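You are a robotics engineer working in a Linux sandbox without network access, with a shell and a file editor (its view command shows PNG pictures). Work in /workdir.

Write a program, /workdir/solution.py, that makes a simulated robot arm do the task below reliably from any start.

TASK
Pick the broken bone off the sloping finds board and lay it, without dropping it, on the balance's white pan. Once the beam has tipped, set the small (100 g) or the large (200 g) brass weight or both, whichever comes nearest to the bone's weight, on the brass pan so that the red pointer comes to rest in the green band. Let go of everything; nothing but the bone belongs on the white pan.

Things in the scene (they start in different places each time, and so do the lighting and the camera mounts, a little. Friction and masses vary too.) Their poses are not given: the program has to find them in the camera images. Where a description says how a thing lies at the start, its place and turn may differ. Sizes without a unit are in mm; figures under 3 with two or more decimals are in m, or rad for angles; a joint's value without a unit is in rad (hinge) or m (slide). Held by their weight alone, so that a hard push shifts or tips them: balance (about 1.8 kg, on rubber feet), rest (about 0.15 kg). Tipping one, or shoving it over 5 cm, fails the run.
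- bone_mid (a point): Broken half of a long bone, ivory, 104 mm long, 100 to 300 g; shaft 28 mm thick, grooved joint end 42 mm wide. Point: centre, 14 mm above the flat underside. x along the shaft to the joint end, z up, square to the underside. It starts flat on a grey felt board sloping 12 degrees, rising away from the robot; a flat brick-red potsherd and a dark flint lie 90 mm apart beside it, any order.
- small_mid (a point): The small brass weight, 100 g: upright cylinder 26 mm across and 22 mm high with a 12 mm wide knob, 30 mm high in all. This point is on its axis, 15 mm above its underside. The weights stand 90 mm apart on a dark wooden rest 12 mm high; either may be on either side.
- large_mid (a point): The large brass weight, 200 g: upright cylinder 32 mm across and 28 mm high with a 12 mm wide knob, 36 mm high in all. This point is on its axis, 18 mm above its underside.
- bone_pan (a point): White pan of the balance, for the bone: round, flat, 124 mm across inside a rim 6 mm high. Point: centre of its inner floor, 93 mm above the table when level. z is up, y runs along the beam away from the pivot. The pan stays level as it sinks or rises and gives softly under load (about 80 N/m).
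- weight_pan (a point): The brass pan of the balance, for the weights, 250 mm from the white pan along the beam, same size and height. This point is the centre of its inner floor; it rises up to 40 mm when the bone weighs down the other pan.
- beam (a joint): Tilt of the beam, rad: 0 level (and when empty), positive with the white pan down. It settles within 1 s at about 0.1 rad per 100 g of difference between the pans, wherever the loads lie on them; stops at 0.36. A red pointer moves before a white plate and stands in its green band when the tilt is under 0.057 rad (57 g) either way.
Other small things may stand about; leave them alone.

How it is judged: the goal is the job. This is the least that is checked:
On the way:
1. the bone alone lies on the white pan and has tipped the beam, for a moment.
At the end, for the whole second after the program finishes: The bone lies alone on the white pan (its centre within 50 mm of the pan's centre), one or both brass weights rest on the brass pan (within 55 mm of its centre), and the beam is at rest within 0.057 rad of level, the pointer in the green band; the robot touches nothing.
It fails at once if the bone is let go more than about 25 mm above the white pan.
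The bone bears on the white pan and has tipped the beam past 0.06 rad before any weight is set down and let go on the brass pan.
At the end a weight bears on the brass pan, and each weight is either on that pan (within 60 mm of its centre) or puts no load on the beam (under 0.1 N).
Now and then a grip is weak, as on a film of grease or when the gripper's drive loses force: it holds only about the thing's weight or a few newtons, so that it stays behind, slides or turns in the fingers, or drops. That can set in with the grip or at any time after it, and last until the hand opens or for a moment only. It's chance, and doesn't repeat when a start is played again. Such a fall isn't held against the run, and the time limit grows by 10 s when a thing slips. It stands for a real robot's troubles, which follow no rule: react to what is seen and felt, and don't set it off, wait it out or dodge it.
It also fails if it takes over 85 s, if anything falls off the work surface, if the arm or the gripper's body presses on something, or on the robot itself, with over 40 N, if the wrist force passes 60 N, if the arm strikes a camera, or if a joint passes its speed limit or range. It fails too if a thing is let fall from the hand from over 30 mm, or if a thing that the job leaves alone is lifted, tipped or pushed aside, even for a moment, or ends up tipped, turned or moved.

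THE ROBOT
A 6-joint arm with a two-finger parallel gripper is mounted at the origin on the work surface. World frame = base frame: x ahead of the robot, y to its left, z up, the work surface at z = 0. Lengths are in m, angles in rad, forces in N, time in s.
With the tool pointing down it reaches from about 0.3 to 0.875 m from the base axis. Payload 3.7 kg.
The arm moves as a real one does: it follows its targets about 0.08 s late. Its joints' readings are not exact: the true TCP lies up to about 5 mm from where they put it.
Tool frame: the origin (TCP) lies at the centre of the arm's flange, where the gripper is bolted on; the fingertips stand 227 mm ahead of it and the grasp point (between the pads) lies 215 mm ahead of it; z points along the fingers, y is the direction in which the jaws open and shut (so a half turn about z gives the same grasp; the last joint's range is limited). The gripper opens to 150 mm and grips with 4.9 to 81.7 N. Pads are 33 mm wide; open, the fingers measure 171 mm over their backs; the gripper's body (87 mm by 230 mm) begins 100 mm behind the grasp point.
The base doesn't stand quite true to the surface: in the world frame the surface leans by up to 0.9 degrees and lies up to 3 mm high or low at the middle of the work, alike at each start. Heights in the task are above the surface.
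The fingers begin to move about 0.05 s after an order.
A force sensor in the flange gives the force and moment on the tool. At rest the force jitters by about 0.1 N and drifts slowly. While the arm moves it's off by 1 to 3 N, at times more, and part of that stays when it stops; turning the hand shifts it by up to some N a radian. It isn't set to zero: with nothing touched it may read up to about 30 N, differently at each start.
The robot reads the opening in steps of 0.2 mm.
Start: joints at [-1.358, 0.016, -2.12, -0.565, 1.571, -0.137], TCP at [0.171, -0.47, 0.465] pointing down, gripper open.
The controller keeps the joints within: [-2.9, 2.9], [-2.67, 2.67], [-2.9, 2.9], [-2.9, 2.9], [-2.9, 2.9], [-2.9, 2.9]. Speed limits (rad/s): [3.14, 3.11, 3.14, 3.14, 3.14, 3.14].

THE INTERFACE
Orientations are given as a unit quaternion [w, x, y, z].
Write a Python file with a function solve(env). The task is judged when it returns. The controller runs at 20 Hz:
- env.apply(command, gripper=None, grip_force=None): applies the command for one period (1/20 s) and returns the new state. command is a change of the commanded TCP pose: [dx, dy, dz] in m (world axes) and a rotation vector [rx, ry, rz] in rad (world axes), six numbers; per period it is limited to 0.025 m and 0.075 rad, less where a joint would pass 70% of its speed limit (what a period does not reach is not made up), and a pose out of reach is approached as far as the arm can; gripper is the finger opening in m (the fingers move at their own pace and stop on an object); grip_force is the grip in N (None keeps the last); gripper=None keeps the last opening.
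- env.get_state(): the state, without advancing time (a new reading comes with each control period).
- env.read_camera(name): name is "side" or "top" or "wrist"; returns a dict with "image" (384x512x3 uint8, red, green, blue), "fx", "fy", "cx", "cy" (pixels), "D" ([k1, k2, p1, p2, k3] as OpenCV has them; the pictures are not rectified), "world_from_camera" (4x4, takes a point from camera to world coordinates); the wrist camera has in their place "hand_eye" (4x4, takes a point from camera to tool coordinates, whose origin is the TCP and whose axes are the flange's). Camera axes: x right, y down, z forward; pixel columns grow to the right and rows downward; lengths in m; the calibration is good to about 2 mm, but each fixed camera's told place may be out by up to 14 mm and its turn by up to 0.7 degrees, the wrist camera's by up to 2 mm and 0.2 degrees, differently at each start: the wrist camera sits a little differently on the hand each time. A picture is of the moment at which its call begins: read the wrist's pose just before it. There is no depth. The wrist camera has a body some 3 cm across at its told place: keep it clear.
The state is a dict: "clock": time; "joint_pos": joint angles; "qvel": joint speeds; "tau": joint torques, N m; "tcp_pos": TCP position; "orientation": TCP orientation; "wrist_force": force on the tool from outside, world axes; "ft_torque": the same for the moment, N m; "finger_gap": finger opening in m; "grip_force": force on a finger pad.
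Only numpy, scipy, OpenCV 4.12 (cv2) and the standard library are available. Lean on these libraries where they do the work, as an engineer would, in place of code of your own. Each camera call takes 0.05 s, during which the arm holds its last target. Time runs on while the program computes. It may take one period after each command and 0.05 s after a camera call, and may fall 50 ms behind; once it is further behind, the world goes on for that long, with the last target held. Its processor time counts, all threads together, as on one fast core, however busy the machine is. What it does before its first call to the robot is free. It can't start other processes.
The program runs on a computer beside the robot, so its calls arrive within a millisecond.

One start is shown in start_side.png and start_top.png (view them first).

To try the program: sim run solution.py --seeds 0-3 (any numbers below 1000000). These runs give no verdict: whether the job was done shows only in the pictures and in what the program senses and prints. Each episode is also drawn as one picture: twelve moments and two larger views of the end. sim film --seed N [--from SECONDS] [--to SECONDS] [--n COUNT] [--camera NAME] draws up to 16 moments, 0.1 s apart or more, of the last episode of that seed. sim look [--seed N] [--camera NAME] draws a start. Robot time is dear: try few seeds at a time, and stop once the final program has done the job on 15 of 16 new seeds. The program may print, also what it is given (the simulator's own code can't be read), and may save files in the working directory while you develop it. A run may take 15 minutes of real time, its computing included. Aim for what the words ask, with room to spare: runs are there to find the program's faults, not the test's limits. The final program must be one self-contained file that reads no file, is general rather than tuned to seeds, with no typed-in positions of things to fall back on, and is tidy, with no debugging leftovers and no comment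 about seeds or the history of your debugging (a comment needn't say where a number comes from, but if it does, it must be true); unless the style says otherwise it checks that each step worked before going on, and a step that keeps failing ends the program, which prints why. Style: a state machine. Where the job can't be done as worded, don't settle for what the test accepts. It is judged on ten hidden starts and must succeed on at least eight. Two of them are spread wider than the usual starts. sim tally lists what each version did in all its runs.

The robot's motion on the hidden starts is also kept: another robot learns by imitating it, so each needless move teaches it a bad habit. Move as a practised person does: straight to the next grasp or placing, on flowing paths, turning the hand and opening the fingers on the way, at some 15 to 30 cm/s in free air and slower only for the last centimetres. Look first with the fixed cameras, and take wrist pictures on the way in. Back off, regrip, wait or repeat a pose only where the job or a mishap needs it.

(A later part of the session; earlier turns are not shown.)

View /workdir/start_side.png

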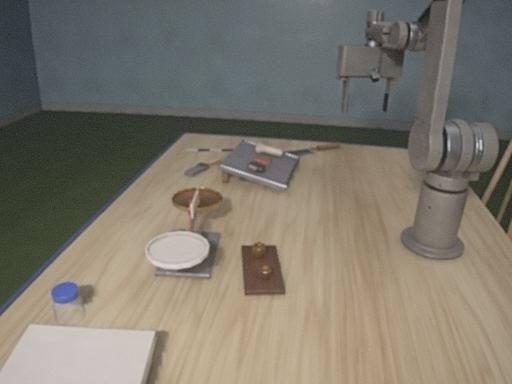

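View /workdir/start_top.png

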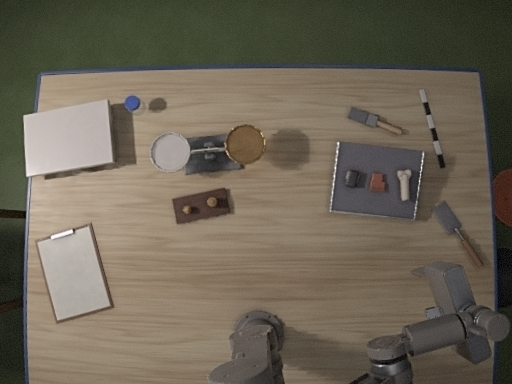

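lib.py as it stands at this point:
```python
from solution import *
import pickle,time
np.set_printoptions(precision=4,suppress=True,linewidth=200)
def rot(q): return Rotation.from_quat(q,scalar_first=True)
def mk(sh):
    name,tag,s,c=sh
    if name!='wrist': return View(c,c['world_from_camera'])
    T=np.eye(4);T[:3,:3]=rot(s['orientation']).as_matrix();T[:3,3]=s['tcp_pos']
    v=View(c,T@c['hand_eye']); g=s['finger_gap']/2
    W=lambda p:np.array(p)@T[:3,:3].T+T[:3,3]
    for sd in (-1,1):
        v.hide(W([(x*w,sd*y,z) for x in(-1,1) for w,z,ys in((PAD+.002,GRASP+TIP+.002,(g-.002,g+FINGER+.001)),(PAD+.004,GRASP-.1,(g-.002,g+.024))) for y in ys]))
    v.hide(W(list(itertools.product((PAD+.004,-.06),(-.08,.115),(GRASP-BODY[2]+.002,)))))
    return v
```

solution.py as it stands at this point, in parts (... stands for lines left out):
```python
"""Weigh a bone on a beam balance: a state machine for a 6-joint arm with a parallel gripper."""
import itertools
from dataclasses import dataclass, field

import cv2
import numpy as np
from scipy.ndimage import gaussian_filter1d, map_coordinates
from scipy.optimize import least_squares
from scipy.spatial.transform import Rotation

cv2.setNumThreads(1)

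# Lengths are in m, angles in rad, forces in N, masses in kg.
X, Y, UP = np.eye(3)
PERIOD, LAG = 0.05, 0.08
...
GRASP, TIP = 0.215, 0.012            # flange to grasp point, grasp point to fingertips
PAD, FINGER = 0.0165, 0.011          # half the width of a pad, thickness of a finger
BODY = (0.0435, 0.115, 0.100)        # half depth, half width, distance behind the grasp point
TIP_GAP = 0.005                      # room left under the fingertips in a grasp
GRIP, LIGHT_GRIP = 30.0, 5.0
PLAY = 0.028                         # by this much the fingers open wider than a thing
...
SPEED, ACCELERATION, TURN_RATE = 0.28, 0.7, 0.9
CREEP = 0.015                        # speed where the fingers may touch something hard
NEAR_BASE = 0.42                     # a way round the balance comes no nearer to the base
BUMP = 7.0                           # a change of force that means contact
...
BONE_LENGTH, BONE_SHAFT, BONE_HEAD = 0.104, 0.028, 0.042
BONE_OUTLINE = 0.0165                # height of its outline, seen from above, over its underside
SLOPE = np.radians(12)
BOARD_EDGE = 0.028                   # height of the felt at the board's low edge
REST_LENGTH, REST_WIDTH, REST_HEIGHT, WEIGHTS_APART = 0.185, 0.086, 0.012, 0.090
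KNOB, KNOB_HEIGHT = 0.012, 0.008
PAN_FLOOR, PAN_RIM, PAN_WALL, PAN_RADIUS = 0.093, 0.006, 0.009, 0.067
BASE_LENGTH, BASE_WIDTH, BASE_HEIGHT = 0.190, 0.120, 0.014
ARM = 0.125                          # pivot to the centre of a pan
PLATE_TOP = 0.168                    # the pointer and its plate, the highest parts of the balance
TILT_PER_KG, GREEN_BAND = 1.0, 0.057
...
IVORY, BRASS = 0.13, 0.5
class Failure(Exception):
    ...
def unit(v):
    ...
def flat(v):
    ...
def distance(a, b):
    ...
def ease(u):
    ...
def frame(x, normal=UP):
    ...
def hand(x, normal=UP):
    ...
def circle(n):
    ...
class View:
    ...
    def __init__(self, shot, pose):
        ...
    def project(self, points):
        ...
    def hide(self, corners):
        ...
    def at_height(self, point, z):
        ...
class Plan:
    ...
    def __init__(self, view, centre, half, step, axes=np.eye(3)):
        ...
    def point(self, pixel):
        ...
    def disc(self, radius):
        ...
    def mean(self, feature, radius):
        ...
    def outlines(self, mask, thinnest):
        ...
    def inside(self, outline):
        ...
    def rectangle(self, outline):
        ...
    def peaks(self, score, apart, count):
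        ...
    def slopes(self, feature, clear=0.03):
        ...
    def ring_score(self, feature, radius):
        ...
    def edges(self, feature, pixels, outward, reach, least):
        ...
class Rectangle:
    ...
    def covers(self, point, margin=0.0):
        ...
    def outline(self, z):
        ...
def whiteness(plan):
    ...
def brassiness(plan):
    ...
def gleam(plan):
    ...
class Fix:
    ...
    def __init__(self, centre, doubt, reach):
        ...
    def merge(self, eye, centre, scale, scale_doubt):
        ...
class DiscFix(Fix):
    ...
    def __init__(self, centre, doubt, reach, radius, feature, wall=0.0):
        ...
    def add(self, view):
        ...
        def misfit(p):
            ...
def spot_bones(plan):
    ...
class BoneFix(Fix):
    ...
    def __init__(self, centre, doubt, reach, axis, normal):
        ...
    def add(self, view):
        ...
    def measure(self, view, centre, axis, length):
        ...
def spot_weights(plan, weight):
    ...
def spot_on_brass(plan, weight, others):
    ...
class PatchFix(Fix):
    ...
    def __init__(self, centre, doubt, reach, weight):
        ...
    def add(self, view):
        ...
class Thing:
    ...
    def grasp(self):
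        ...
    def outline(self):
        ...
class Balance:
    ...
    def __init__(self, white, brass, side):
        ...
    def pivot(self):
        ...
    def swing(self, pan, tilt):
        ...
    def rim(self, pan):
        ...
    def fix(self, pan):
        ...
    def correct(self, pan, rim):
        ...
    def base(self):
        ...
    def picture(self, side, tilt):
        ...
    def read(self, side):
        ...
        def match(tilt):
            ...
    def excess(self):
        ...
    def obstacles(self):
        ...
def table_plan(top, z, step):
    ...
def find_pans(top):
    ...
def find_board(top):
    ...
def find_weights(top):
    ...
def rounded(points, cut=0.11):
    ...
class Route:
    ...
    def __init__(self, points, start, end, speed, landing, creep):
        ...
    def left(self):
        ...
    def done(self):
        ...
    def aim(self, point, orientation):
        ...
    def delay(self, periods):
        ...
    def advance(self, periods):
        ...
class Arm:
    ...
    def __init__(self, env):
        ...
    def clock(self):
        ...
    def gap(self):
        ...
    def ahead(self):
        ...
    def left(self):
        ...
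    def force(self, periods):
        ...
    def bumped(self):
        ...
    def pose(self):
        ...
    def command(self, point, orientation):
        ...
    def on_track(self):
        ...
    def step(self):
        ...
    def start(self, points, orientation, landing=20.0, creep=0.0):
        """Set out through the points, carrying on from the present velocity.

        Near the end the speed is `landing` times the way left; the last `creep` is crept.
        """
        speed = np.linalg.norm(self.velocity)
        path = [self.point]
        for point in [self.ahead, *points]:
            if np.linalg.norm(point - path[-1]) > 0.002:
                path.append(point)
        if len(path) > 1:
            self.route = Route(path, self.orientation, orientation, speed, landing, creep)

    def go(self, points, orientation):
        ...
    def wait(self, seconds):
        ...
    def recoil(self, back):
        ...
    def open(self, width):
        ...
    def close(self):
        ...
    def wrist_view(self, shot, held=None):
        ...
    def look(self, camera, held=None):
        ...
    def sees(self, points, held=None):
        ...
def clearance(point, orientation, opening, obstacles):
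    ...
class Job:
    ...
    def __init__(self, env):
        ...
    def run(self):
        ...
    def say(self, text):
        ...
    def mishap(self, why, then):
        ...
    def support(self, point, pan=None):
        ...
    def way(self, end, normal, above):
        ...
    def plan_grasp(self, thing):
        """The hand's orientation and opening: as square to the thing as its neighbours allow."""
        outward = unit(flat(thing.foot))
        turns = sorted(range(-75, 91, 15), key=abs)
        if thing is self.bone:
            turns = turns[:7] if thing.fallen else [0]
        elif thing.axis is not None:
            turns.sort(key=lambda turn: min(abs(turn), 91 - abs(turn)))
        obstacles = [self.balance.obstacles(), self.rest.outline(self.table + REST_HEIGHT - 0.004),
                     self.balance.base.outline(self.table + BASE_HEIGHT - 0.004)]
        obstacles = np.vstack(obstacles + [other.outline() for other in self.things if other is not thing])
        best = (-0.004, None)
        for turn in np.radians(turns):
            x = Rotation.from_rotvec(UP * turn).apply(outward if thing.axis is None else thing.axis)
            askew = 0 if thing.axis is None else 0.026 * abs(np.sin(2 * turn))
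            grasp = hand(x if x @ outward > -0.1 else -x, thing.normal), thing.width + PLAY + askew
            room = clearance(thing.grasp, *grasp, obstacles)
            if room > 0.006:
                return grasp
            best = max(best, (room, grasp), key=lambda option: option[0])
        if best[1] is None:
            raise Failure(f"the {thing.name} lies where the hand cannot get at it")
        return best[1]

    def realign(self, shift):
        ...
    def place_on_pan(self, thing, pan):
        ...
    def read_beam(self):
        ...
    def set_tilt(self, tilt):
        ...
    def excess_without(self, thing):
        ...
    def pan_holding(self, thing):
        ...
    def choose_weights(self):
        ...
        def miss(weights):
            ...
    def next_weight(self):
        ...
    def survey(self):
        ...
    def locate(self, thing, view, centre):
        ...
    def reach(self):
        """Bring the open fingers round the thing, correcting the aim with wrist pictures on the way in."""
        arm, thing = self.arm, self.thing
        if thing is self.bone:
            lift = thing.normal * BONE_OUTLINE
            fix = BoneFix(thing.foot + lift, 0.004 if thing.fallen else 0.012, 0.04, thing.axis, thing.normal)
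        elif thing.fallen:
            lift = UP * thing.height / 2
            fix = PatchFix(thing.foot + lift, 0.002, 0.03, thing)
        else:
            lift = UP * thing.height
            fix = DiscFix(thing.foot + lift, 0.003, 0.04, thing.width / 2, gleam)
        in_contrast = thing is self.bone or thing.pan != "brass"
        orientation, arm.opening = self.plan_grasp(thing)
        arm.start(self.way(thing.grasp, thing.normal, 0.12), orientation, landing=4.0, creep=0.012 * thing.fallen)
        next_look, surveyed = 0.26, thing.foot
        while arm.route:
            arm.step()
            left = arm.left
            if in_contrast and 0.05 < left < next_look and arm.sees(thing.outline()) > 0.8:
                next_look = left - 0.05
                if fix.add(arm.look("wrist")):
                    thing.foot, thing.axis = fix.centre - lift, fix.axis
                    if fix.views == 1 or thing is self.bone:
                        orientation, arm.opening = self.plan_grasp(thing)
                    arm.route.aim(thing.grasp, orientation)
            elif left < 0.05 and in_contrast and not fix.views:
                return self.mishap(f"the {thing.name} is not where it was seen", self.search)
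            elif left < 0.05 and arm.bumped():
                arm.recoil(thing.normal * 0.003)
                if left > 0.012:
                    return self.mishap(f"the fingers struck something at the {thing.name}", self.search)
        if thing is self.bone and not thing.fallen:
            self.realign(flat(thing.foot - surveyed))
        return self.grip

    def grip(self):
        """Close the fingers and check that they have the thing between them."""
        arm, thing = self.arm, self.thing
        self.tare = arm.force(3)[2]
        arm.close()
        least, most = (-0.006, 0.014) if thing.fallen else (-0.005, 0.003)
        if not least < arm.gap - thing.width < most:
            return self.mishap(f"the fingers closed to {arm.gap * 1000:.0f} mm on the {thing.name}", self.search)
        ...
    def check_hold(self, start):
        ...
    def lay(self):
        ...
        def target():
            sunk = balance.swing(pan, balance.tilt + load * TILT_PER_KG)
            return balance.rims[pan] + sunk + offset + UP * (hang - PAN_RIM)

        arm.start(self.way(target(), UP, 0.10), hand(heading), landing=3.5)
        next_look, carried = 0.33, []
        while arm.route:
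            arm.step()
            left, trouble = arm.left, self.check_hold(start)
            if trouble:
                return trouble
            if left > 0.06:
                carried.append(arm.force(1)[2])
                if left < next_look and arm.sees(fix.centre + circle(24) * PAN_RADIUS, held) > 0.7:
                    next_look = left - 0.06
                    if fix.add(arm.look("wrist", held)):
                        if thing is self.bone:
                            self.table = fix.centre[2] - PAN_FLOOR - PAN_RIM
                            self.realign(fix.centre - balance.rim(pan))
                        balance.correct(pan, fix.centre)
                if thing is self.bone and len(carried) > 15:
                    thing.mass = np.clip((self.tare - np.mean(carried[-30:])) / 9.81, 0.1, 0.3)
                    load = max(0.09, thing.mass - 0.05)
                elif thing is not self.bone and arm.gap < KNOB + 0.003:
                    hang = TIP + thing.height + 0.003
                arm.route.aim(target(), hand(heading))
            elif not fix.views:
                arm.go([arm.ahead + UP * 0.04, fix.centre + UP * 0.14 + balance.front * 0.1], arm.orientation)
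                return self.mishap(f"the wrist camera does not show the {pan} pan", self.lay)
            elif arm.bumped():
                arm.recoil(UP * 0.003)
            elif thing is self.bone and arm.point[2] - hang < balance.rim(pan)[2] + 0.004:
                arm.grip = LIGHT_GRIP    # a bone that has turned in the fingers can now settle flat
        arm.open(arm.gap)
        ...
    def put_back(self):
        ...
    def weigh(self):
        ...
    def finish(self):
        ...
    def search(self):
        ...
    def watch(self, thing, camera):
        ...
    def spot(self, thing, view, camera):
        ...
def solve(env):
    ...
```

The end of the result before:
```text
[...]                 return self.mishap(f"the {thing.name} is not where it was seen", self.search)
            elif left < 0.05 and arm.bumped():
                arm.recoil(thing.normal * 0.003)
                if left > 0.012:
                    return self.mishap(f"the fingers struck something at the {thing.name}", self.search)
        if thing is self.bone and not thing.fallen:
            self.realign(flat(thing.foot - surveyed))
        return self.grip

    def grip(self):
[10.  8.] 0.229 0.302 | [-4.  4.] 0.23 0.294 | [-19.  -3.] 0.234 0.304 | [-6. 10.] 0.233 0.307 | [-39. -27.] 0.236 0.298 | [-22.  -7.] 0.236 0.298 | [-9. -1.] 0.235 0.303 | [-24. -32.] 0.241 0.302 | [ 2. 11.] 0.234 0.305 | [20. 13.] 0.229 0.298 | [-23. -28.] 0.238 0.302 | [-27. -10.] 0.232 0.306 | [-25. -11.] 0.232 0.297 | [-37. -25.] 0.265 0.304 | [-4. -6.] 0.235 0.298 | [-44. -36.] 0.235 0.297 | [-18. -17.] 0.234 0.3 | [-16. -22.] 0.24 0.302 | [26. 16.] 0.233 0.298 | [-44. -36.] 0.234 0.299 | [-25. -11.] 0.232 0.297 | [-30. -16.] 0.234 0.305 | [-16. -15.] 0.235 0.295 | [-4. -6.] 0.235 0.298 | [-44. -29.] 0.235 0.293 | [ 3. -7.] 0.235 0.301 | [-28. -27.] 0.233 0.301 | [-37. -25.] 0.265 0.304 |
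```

```bash
cd /workdir; python3 - <<'E'
s=open('solution.py').read()
def rep(a,b,n=1):
    global s
    assert s.count(a)==n,(s.count(a),a)
    s=s.replace(a,b)
def between(a,b,new):
    global s
    i=s.index(a); j=s.index(b,i); s=s[:i]+new+s[j:]
rep('''"""Weigh a bone on a beam balance: a state machine for a 6-joint arm with a parallel gripper."""''',
'''"""Weigh a bone on a beam balance: a state machine for a 6-joint arm with a parallel gripper.

survey -> reach -> grip -> lay -> weigh, then reach again for each weight, then finish.
A weight that proves wrong goes grip -> put_back; a thing that is lost leads to search.

The top camera finds the things, the wrist camera corrects the aim on the way in, and the
side camera reads the beam's tilt from the height of the white pan.
"""''')
rep('''        if len(path) > 1:
            self.route = Route(path, self.orientation, orientation, speed, landing, creep)
''','''        self.route = Route(path, self.orientation, orientation, speed, landing, creep) if path[1:] else None
''')
rep('''        best = (-0.004, None)
''','''        best, forward = (-0.004, None), outward + 0.3 * self.arm.orientation.apply(X)
''')
rep("hand(x if x @ outward > -0.1 else -x, thing.normal)","hand(x if x @ forward > 0 else -x, thing.normal)")
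between("        orientation, arm.opening = self.plan_grasp(thing)\n        arm.start","            elif left < 0.05 and in_contrast",'''        orientation, arm.opening = self.plan_grasp(thing)
        next_look, surveyed = 0.26, thing.foot

        def set_out():
            arm.start(self.way(thing.grasp, thing.normal, 0.12), orientation,
                      landing=4.0, creep=0.012 if thing.fallen else 0.0)

        set_out()
        while arm.route:
            arm.step()
            left = arm.left
            if in_contrast and 0.05 < left < next_look and arm.sees(thing.outline()) > 0.8:
                next_look = left - 0.05
                if fix.add(arm.look("wrist")):
                    thing.foot, thing.axis = fix.centre - lift, fix.axis
                    if fix.views == 1 or (thing is self.bone and not thing.fallen):
                        orientation, arm.opening = self.plan_grasp(thing)
                    if (orientation * arm.route.end.inv()).magnitude() > 0.35:
                        set_out()
                    arm.route.aim(thing.grasp, orientation)
''')
rep('''            elif arm.bumped():
                arm.recoil(UP * 0.003)
            elif thing is self.bone and arm.point[2] - hang < balance.rim(pan)[2] + 0.004:
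                arm.grip = LIGHT_GRIP    # a bone that has turned in the fingers can now settle flat
''','''            elif arm.point[2] - hang < balance.rim(pan)[2] + 0.004:
                if thing is self.bone:
                    arm.grip = LIGHT_GRIP    # if it has turned in the fingers it can now settle flat
                if arm.bumped():
                    arm.recoil(UP * 0.003)
''')
open('solution.py','w').write(s)
E
sed -n '/    def grip(self)/,$p' solution.py; awk 'length>120' solution.py; python3 - <<'E'
from lib import *
import glob
w=[]
for f in sorted(glob.glob('data/run_[nwby]_*')):
    log,_=pickle.load(open(f,'rb')); F=np.array([l[2]['wrist_force'] for l in log])
    w.append(max(np.linalg.norm(F[i]-np.median(F[i-9:i+1],0)) for i in range(10,len(F))))
print(np.round(w,1))
E
```

```text
    def grip(self):
        """Close the fingers and check that they have the thing between them."""
        arm, thing = self.arm, self.thing
        self.tare = arm.force(3)[2]
        arm.close()
        least, most = (-0.006, 0.014) if thing.fallen else (-0.005, 0.003)
        if not least < arm.gap - thing.width < most:
            return self.mishap(f"the fingers closed to {arm.gap * 1000:.0f} mm on the {thing.name}", self.search)
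        if thing.home is None:
            thing.home = thing.foot
        if thing.pan:
            thing.pan = None
            self.set_tilt(TILT_PER_KG * self.excess_without(thing))
        return self.lay if thing is self.bone or thing in self.wanted else self.put_back

    def check_hold(self, start):
        """The state that deals with a failing grip, or None if the grip holds."""
        arm, thing = self.arm, self.thing
        if arm.gap < KNOB - 0.004:
            return self.mishap(f"the {thing.name} slipped from the fingers", self.search)
        if arm.state["grip_force"] < GRIP / 2 and np.linalg.norm(arm.pose()[0] - start) < 0.005:
            arm.recoil(start - arm.pose()[0])
            arm.open(arm.gap)
            return self.mishap(f"the grip on the {thing.name} is weak", self.grip)
        return None

    def lay(self):
        """Carry the thing to its pan and lower it, following the pan down, before letting go."""
        arm, balance, thing = self.arm, self.balance, self.thing
        if thing is self.bone:
            pan, held, load = "white", (BONE_LENGTH / 2 + 0.004, BONE_HEAD / 2 + 0.003, 0.02), 0.09
        else:
            pan, held, load = "brass", (0.02, 0.02, 0.02), -0.9 * thing.mass
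        fix, (offset, heading) = balance.fix(pan), self.place_on_pan(thing, pan)
        start, hang = arm.point, TIP + TIP_GAP

        def target():
            sunk = balance.swing(pan, balance.tilt + load * TILT_PER_KG)
            return balance.rims[pan] + sunk + offset + UP * (hang - PAN_RIM)

        arm.start(self.way(target(), UP, 0.10), hand(heading), landing=3.5)
        next_look, carried = 0.33, []
        while arm.route:
            arm.step()
            left, trouble = arm.left, self.check_hold(start)
            if trouble:
                return trouble
            if left > 0.06:
                carried.append(arm.force(1)[2])
                if left < next_look and arm.sees(fix.centre + circle(24) * PAN_RADIUS, held) > 0.7:
                    next_look = left - 0.06
                    if fix.add(arm.look("wrist", held)):
                        if thing is self.bone:
                            self.table = fix.centre[2] - PAN_FLOOR - PAN_RIM
                            self.realign(fix.centre - balance.rim(pan))
                        balance.correct(pan, fix.centre)
                if thing is self.bone and len(carried) > 15:
                    thing.mass = np.clip((self.tare - np.mean(carried[-30:])) / 9.81, 0.1, 0.3)
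                    load = max(0.09, thing.mass - 0.05)
                elif thing is not self.bone and arm.gap < KNOB + 0.003:
                    hang = TIP + thing.height + 0.003
                arm.route.aim(target(), hand(heading))
            elif not fix.views:
                arm.go([arm.ahead + UP * 0.04, fix.centre + UP * 0.14 + balance.front * 0.1], arm.orientation)
                return self.mishap(f"the wrist camera does not show the {pan} pan", self.lay)
            elif arm.point[2] - hang < balance.rim(pan)[2] + 0.004:
                if thing is self.bone:
                    arm.grip = LIGHT_GRIP    # if it has turned in the fingers it can now settle flat
                if arm.bumped():
                    arm.recoil(UP * 0.003)
        arm.open(arm.gap)
        thing.pan, thing.axis, thing.normal = pan, None if thing.axis is None else heading, UP
        thing.foot = self.support(balance.rim(pan) + offset, pan)[0]
        return self.weigh

    def put_back(self):
        """Return a weight that is not wanted to its place on the rest."""
        arm, thing = self.arm, self.thing
        start, thing.foot = arm.point, thing.home + UP * 0.002
        arm.start(self.way(thing.grasp, UP, 0.10), self.plan_grasp(thing)[0], landing=4.0, creep=0.008)
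        while arm.route:
            arm.step()
            trouble = self.check_hold(start)
            if trouble:
                return trouble
            if arm.left < 0.05 and arm.bumped():
                arm.recoil(UP * 0.001)
        arm.open(arm.gap)
        return self.weigh

    def weigh(self):
        """Draw back, read the beam, check the last step by it and choose the next."""
        arm, balance, thing = self.arm, self.balance, self.thing
        clear = flat(arm.point) + UP * max(arm.point[2], balance.rim(thing.pan or "white")[2] + 0.075)
        more = thing.pan and (thing is self.bone or self.next_weight())
        arm.start([clear, clear + balance.front * 0.12] if more else [clear], arm.orientation)
        for _ in range(3):
            arm.step()
        if not self.read_beam():
            arm.go([arm.ahead, flat(balance.rim("brass")) + UP * 0.24], arm.orientation)
            return self.mishap("the beam is not at rest in sight of the side camera", self.weigh)
        if self.pan_holding(thing) != thing.pan:
            return self.mishap(f"the beam shows that the {thing.name} is not where it was put", self.search)
        loaded = [w for w in (self.large, self.small) if w.pan]
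        self.bone.mass = balance.excess + sum(w.mass for w in loaded)
        self.say(f"tilt {balance.tilt:+.3f} rad: the bone weighs about {self.bone.mass * 1000:.0f} g")
        wanted = self.choose_weights()
        if loaded and loaded == self.wanted != wanted:
            self.rejected.append(loaded)
        self.wanted = wanted
        if not self.next_weight():
            return self.finish
        self.thing = self.next_weight()
        return self.reach

    def finish(self):
        """Come to rest clear of the balance and check that the beam rests within the green band."""
        while self.arm.route:
            self.arm.step()
        if not self.read_beam() or abs(self.balance.tilt) > GREEN_BAND:
            return self.mishap("the pointer does not rest in the green band", self.weigh)
        self.say("balanced with the " + " and the ".join(w.name for w in self.wanted))

    def search(self):
        """Find a lost thing: from just above, from higher up, then with the arm out of the way."""
        arm, thing = self.arm, self.thing
        thing.fallen, thing.pan = True, None
        arm.opening = thing.width + PLAY
        lost, clear = arm.pose()[0], flat(arm.ahead) + UP * max(arm.ahead[2], PLATE_TOP + 0.04)
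        back = -unit(flat(arm.orientation.apply(X)))
        looks = [("wrist", [clear, flat(lost) + back * 0.06 + UP * 0.23], arm.orientation),
                 ("wrist", [flat(lost) + back * 0.03 + UP * 0.33], hand(-back)),
                 ("top", [self.parked[0]], self.parked[1])]
        if np.linalg.norm(lost - thing.grasp) < 0.07:
            looks.insert(0, ("wrist", [thing.grasp + thing.normal * 0.12], arm.orientation))
            looks[1][1][0] = flat(lost) + UP * clear[2]
        for camera, points, orientation in looks:
            arm.go(points, orientation)
            self.read_beam()
            if self.watch(thing, camera):
                self.say(f"found the {thing.name}" + (f" on the {thing.pan} pan" if thing.pan else ""))
                if thing is self.bone:
                    placed = thing.pan == "white" and distance(thing.foot, self.balance.rim("white")) < 0.025
                else:
                    placed = thing.pan == "brass"
                return self.weigh if placed else self.reach
        raise Failure(f"the {thing.name} is nowhere to be seen")

    def watch(self, thing, camera):
        """Look for the thing until it has come to rest; False if it is not in sight."""
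        thing.pan, last = self.pan_holding(thing), None
        for _ in range(12):
            view = self.arm.look(camera)
            if not self.spot(thing, view, camera):
                return False
            if last is not None and distance(last, thing.foot) < 0.003:
                return True
            last = thing.foot
            self.arm.wait(0.2)
        return True

    def spot(self, thing, view, camera):
        if thing.pan:
            fix = self.balance.fix(thing.pan)
            if not fix.add(view):
                return False
            if camera == "wrist":
                self.balance.correct(thing.pan, fix.centre)
            plan = Plan(view, fix.centre + UP * (thing.height / 2 - PAN_RIM), 0.12, 0.001)
        elif camera == "top":
            plan = table_plan(view, 0.03, 0.002)
        else:
            plan = Plan(view, self.support(view.eye)[0] + UP * thing.height / 2, 0.35, 0.0015)
        if thing is self.bone:
            found = [(centre, axis) for _, centre, axis, _ in spot_bones(plan)]
        elif thing.pan == "brass":
            others = [w for w in self.weights if w is not thing and w.pan == "brass"]
            found = [(spot_on_brass(plan, thing, others), None)]
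        else:
            other = self.large if thing is self.small else self.small
            found = [(centre, axis) for centre, axis in spot_weights(plan, thing)
                     if distance(view.at_height(centre, other.foot[2] + other.height / 2), other.foot) > 0.025]
            found.sort(key=lambda f: distance(f[0], view.eye))
        if found:
            centre, thing.axis = found[0]
            self.locate(thing, view, centre)
        return bool(found)


def solve(env):
    try:
        Job(env).run()
    except Failure as why:
        print(f"Stopped: {why}")
[ 5.6  5.1  7.   3.6  3.4  3.6  4.7  4.7  4.1  5.1  4.4  5.3  4.6  4.   4.2  4.8  3.7 11.2  4.6  5.   4.5  3.5  4.   4.9]
```

```bash
cd /workdir; python3 - <<'E'
s=open('solution.py').read()
def rep(a,b,n=1):
    global s
    assert s.count(a)==n,(s.count(a),a)
    s=s.replace(a,b)
def between(a,b,new):
    global s
    i=s.index(a); j=s.index(b,i); s=s[:i]+new+s[j:]
rep("if arm.left < 0.05 and arm.bumped():","if arm.left < 0.015 and arm.bumped():")
rep("elif left < 0.05 and arm.bumped():","elif left < 0.035 and arm.bumped():")
between("        lost, clear = arm.pose()","            self.read_beam()\n            if self.watch",'''        lost, back = arm.pose()[0], -unit(flat(arm.orientation.apply(X)))
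        looks = [("wrist", flat(lost) + back * 0.06 + UP * 0.23, arm.orientation),
                 ("wrist", flat(lost) + back * 0.03 + UP * 0.33, hand(-back)),
                 ("top", *self.parked)]
        if np.linalg.norm(lost - thing.grasp) < 0.07:
            looks.insert(0, ("wrist", thing.grasp + thing.normal * 0.12, arm.orientation))
        for camera, point, orientation in looks:
            risen = arm.ahead + UP * max(0, min(point[2], PLATE_TOP + 0.04) - arm.ahead[2])
            arm.go([risen, point], orientation)
''')
rep('''    def spot(self, thing, view, camera):
''','''    def spot(self, thing, view, camera):
        """Locate a lost thing in one picture, on the pan that holds it or else anywhere in view."""
''')
open('solution.py','w').write(s)
E
sim run solution.py --seeds 100-107 | grep -v "printed\|drawn"
```

```text
seed 100: ran (14.62 s, 0.07 s of it while the program computed)
  peaks (forces smoothed over 0.04 s; joint_speed as a share of its limit): {'wrist_N': 3.67, 'joint_speed': 0.41}
      7.5 s  tilt +0.155 rad: the bone weighs about 157 g
     12.8 s  tilt -0.039 rad: the bone weighs about 161 g
     13.3 s  balanced with the large weight
seed 101: ran (21.68 s, 0.08 s of it while the program computed)
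  peaks (forces smoothed over 0.04 s; joint_speed as a share of its limit): {'wrist_N': 4.46, 'joint_speed': 0.52}
      7.0 s  tilt +0.282 rad: the bone weighs about 294 g
     13.0 s  tilt +0.095 rad: the bone weighs about 295 g
     19.9 s  tilt -0.006 rad: the bone weighs about 294 g
     20.3 s  balanced with the large weight and the small weight
seed 102: ran (20.35 s)
  peaks (forces smoothed over 0.04 s; joint_speed as a share of its limit): {'wrist_N': 4.42, 'joint_speed': 0.45}
      7.3 s  tilt +0.294 rad: the bone weighs about 308 g
     12.4 s  tilt +0.101 rad: the bone weighs about 301 g
     18.6 s  tilt +0.001 rad: the bone weighs about 301 g
     19.0 s  balanced with the large weight and the small weight
seed 103: ran (15.12 s, 0.07 s of it while the program computed)
  peaks (forces smoothed over 0.04 s; joint_speed as a share of its limit): {'wrist_N': 3.61, 'joint_speed': 0.37}
      7.8 s  tilt +0.152 rad: the bone weighs about 153 g
     13.3 s  tilt -0.048 rad: the bone weighs about 152 g
     13.8 s  balanced with the large weight
seed 104: ran (14.35 s)
  peaks (forces smoothed over 0.04 s; joint_speed as a share of its limit): {'wrist_N': 3.51, 'joint_speed': 0.5}
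      7.5 s  tilt +0.189 rad: the bone weighs about 192 g
     12.5 s  tilt -0.021 rad: the bone weighs about 179 g
     13.0 s  balanced with the large weight
seed 105: ran (15.45 s)
  peaks (forces smoothed over 0.04 s; joint_speed as a share of its limit): {'wrist_N': 3.89, 'joint_speed': 0.46}
      7.5 s  tilt +0.224 rad: the bone weighs about 230 g
     13.6 s  tilt +0.025 rad: the bone weighs about 225 g
     14.1 s  balanced with the large weight
seed 106: ran (15.2 s, 0.05 s of it while the program computed)
  peaks (forces smoothed over 0.04 s; joint_speed as a share of its limit): {'wrist_N': 3.27, 'joint_speed': 0.33}
      7.3 s  tilt +0.142 rad: the bone weighs about 143 g
     13.4 s  tilt +0.041 rad: the bone weighs about 141 g
     13.8 s  balanced with the small weight
seed 107: ran (14.55 s)
  peaks (forces smoothed over 0.04 s; joint_speed as a share of its limit): {'wrist_N': 3.13, 'joint_speed': 0.48}
      7.5 s  tilt +0.129 rad: the bone weighs about 130 g
     12.8 s  tilt +0.032 rad: the bone weighs about 132 g
     13.2 s  balanced with the small weight
8 run
```

```bash
cd /workdir; sim run solution.py --seeds 108-115 | grep -v "printed\|drawn"; cat > ends.py <<'E'
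import cv2,glob,sys,numpy as np
def last(s): return sorted(glob.glob('pics/film_*_%d.png'%s),key=lambda f:int(f.split('_')[1]))[-1]
a=int(sys.argv[1]); r=[]
for s in range(a,a+8):
    im=cv2.imread(last(s))[675:]; x=np.hstack([im[60:340,0:420],cv2.resize(im[110:290,730:1090],(560,280),interpolation=cv2.INTER_CUBIC)]); cv2.putText(x,str(s),(5,20),0,.7,(0,255,255),2); r.append(x)
cv2.imwrite(sys.argv[2],np.vstack([np.hstack(r[k:k+2]) for k in range(0,8,2)]))
E
python3 ends.py 100 pics/z1.png; python3 ends.py 108 pics/z2.png; sim tally | tail -2
```

View /workdir/pics/z1.png

View /workdir/pics/z2.png

```text
seed 108: ran (14.38 s, 0.08 s of it while the program computed)
  peaks (forces smoothed over 0.04 s; joint_speed as a share of its limit): {'wrist_N': 3.51, 'joint_speed': 0.54}
      7.6 s  tilt +0.175 rad: the bone weighs about 178 g
     12.5 s  tilt -0.024 rad: the bone weighs about 176 g
     13.0 s  balanced with the large weight
seed 109: ran (14.89 s, 0.09 s of it while the program computed)
  peaks (forces smoothed over 0.04 s; joint_speed as a share of its limit): {'wrist_N': 3.76, 'joint_speed': 0.46}
      7.0 s  tilt +0.205 rad: the bone weighs about 209 g
     13.0 s  tilt +0.004 rad: the bone weighs about 204 g
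     13.5 s  balanced with the large weight
seed 110: ran (14.31 s, 0.11 s of it while the program computed)
  peaks (forces smoothed over 0.04 s; joint_speed as a share of its limit): {'wrist_N': 3.18, 'joint_speed': 0.38}
      7.4 s  tilt +0.115 rad: the bone weighs about 116 g
     12.5 s  tilt +0.013 rad: the bone weighs about 113 g
     13.0 s  balanced with the small weight
seed 111: ran (21.87 s, 0.12 s of it while the program computed)
  peaks (forces smoothed over 0.04 s; joint_speed as a share of its limit): {'wrist_N': 3.97, 'joint_speed': 0.49}
      8.0 s  tilt +0.245 rad: the bone weighs about 253 g
     14.1 s  tilt +0.055 rad: the bone weighs about 255 g
     20.1 s  tilt -0.046 rad: the bone weighs about 254 g
     20.5 s  balanced with the large weight and the small weight
seed 112: ran (14.97 s, 0.07 s of it while the program computed)
  peaks (forces smoothed over 0.04 s; joint_speed as a share of its limit): {'wrist_N': 3.84, 'joint_speed': 0.39}
      8.1 s  tilt +0.169 rad: the bone weighs about 172 g
     13.1 s  tilt -0.025 rad: the bone weighs about 175 g
     13.6 s  balanced with the large weight
seed 113: ran (22.32 s, 0.07 s of it while the program computed)
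  peaks (forces smoothed over 0.04 s; joint_speed as a share of its limit): {'wrist_N': 4.23, 'joint_speed': 0.39}
      7.6 s  tilt +0.247 rad: the bone weighs about 255 g
     13.8 s  tilt +0.060 rad: the bone weighs about 261 g
     20.5 s  tilt -0.039 rad: the bone weighs about 261 g
     21.0 s  balanced with the large weight and the small weight
seed 114: ran (20.55 s)
  peaks (forces smoothed over 0.04 s; joint_speed as a share of its limit): {'wrist_N': 4.1, 'joint_speed': 0.49}
      7.3 s  tilt +0.251 rad: the bone weighs about 259 g
     12.8 s  tilt +0.050 rad: the bone weighs about 250 g
     18.8 s  tilt -0.052 rad: the bone weighs about 248 g
     19.2 s  balanced with the large weight and the small weight
seed 115: ran (15.48 s, 0.08 s of it while the program computed)
  peaks (forces smoothed over 0.04 s; joint_speed as a share of its limit): {'wrist_N': 3.14, 'joint_speed': 0.32}
      7.4 s  tilt +0.133 rad: the bone weighs about 134 g
     13.7 s  tilt +0.033 rad: the bone weighs about 133 g
     14.1 s  balanced with the small weight
8 run
version 14, dev.py: 1 runs, on seeds 7; peak wrist force 33 N, highest fall 0 mm, largest shift of a thing to be left alone 0 mm
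version 15, solution.py as it stands: 16 runs, on seeds 100-115; peak wrist force 4 N, highest fall 0 mm, largest shift of a thing to be left alone 0 mm
```

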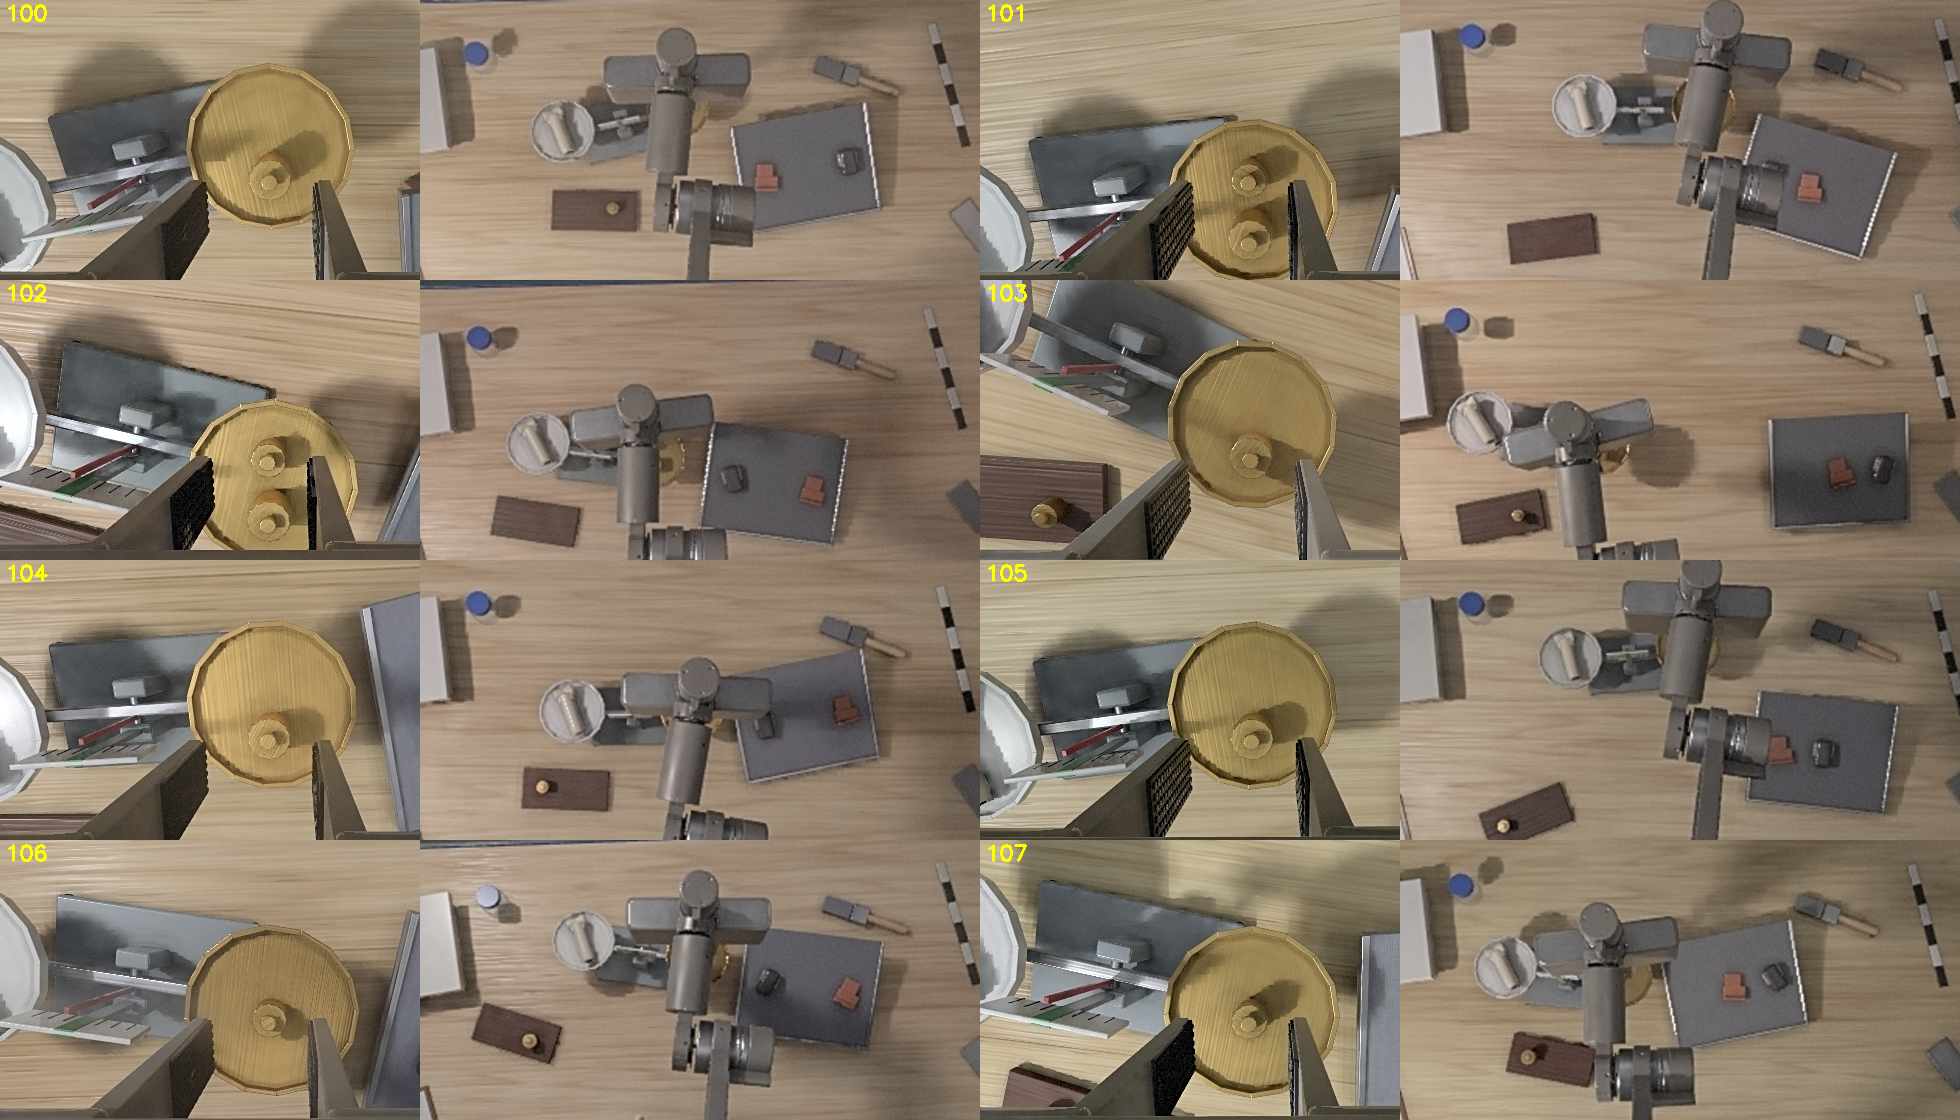

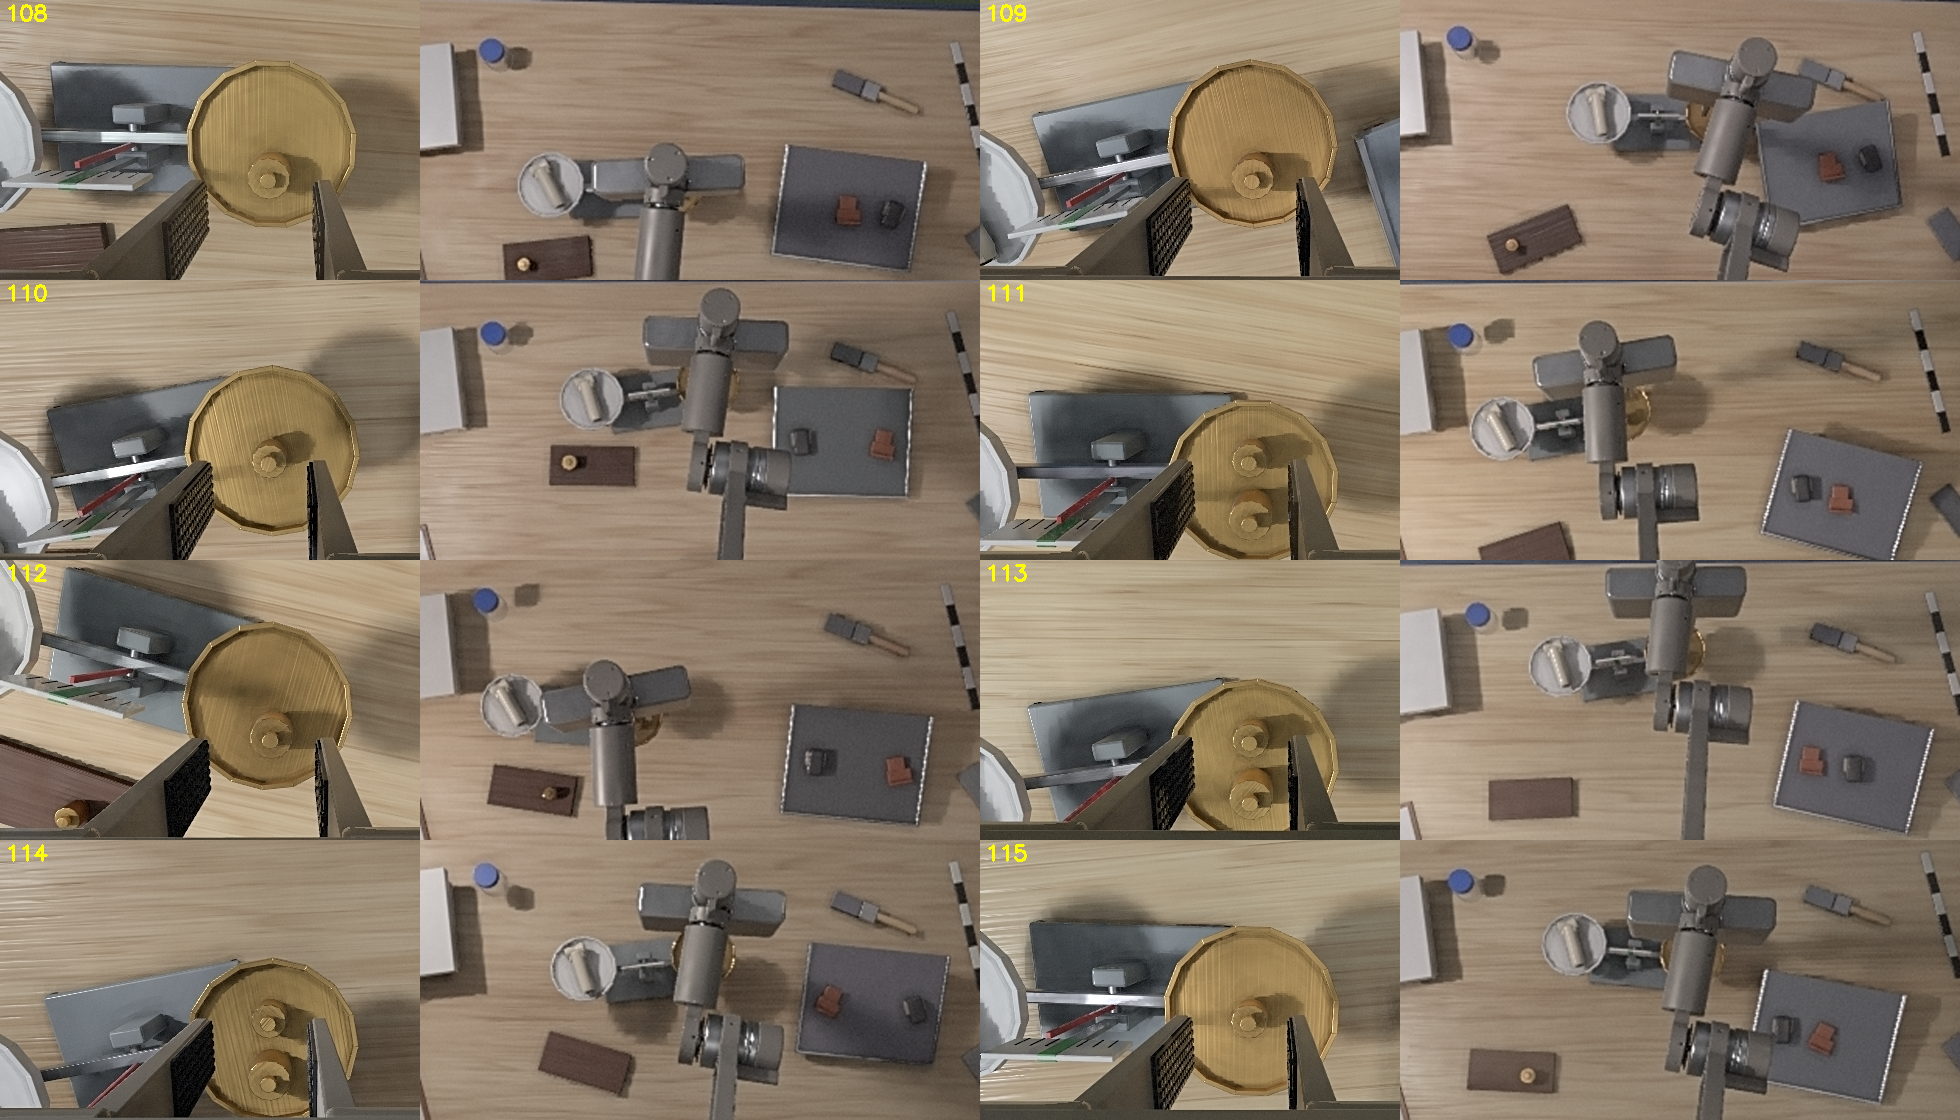

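```bash
cd /workdir; cat > stub.py <<'E'
from lib import *
import solution
class Stop(Exception): pass
def trial(f,name,tslip,mass,tilt):
    log,shots=pickle.load(open('data/run_%s.pkl'%f,'rb'))
    class Env:
        def __init__(s): s.s=dict(shots[0][2]); s.q=[np.zeros(6)]*2
        def get_state(s): return dict(s.s)
        def tick(s,c):
            s.q.append(np.array(c)); d=.4*s.q[-2]+.6*s.q[-3]; s.s['tcp_pos']=s.s['tcp_pos']+d[:3]; s.s['clock']+=.05
            s.s['orientation']=(Rotation.from_rotvec(d[3:])*rot(s.s['orientation'])).as_quat(scalar_first=True)
        def apply(s,c,g,f):
            s.tick(c)
            if g is not None: s.s['finger_gap']=max(g,J.thing.width); s.s['grip_force']=f*(g==0)
            return dict(s.s)
        def read_camera(s,n): s.tick(np.zeros(6)); return [x for x in shots if x[0]==n][0][3]
    e=Env(); J=Job(e); J.survey(); J.thing=getattr(J,name)
    if name!='bone':
        J.bone.pan='white';J.bone.mass=mass;J.bone.foot=J.balance.rim('white')-UP*.006;J.set_tilt(tilt);J.wanted=[J.thing]
    e.s.update([l[2] for l in log if l[2]['clock']<=tslip][-1]); J.arm.state=e.get_state(); J.arm.point,J.arm.orientation=J.arm.pose()
    real=J.arm.look
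    def look(cam,held=None):
        real(cam,held); S=[s for s in shots if s[0]==cam and tslip+.4<s[2]['clock']<tslip+(4.2 if cam=='wrist' else 2)]
        return mk(min(S,key=lambda s:np.linalg.norm(s[2]['tcp_pos']-J.arm.state['tcp_pos'])) if cam=='wrist' else S[-1])
    J.arm.look=look; st=J.search; seq=[]
    try:
        while st.__name__ not in('lay','weigh'): seq.append(st.__name__); st=st()
        x=J.arm.orientation.apply(X); print(f,name,seq,'->',st.__name__,'foot',J.thing.foot.round(3),'off grasp mm',(np.linalg.norm(J.arm.pose()[0]-J.thing.grasp)*1e3).round(1),'yaw',np.degrees(np.arctan2(x[1],x[0])).round())
    except Failure as w: print(f,seq,'FAIL',w)
trial('b_96523','bone',5.1,0,0);trial('b_80201','bone',5.5,0,0);trial('b_02197','bone',4.7,0,0);trial('b_67390','bone',5.3,0,0)
trial('x_86385','bone',3.1,0,0);trial('y_87603','bone',3.9,0,0);trial('y_76590','bone',5.6,0,0)
trial('w_74650','large',11.4,.204,.2);trial('w_98311','large',10.7,.189,.186);trial('w_63279','large',10.9,.282,.27);trial('w_55314','small',11.5,.104,.103);trial('y_94724','large',11.6,.3,.289)
E
python3 stub.py; sim tally | tail -1; grep -n "open(\|seed\|dbg\|print" solution.py
```

```text
  6.2 s  found the bone
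b_96523 bone ['search', 'reach', 'grip'] -> lay foot [ 0.468  0.107 -0.003] off grasp mm 0.0 yaw 39.0
  6.6 s  found the bone
b_80201 bone ['search', 'reach', 'grip'] -> lay foot [ 0.425  0.043 -0.001] off grasp mm 0.0 yaw 29.0
  5.9 s  found the bone
b_02197 bone ['search', 'reach', 'grip'] -> lay foot [ 0.532 -0.078 -0.003] off grasp mm 0.0 yaw -2.0
  6.4 s  found the bone
b_67390 bone ['search', 'reach', 'grip'] -> lay foot [ 0.474  0.064 -0.005] off grasp mm 0.0 yaw 19.0
  4.4 s  found the bone
x_86385 bone ['search', 'reach', 'grip'] -> lay foot [ 0.456 -0.443  0.052] off grasp mm 0.0 yaw -23.0
  5.1 s  found the bone
y_87603 bone ['search', 'reach', 'grip'] -> lay foot [ 0.518 -0.274  0.048] off grasp mm 0.0 yaw -12.0
  7.0 s  found the bone on the white pan
y_76590 bone ['search'] -> weigh foot [0.536 0.166 0.074] off grasp mm 147.8 yaw 18.0
 12.6 s  found the large weight
w_74650 large ['search', 'reach', 'grip'] -> lay foot [ 0.509  0.077 -0.   ] off grasp mm 0.0 yaw 15.0
 11.8 s  found the large weight
w_98311 large ['search', 'reach', 'grip'] -> lay foot [ 0.389  0.148 -0.   ] off grasp mm 0.0 yaw 7.0
 12.2 s  found the large weight
w_63279 large ['search', 'reach', 'grip'] -> lay foot [0.636 0.193 0.   ] off grasp mm 0.0 yaw 105.0
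 12.6 s  found the small weight
w_55314 small ['search', 'reach', 'grip'] -> lay foot [0.402 0.12  0.   ] off grasp mm 0.0 yaw 97.0
 12.9 s  found the large weight on the brass pan
y_94724 large ['search'] -> weigh foot [0.669 0.02  0.106] off grasp mm 122.7 yaw 4.0
version 15, solution.py as it stands: 16 runs, on seeds 100-115; peak wrist force 4 N, highest fall 0 mm, largest shift of a thing to be left alone 0 mm
730:    def open(self, width):
817:        print(f"{self.arm.clock:5.1f} s  {text}")
1035:            arm.open(arm.gap)
1083:        arm.open(arm.gap)
1100:        arm.open(arm.gap)
1206:        print(f"Stopped: {why}")
```

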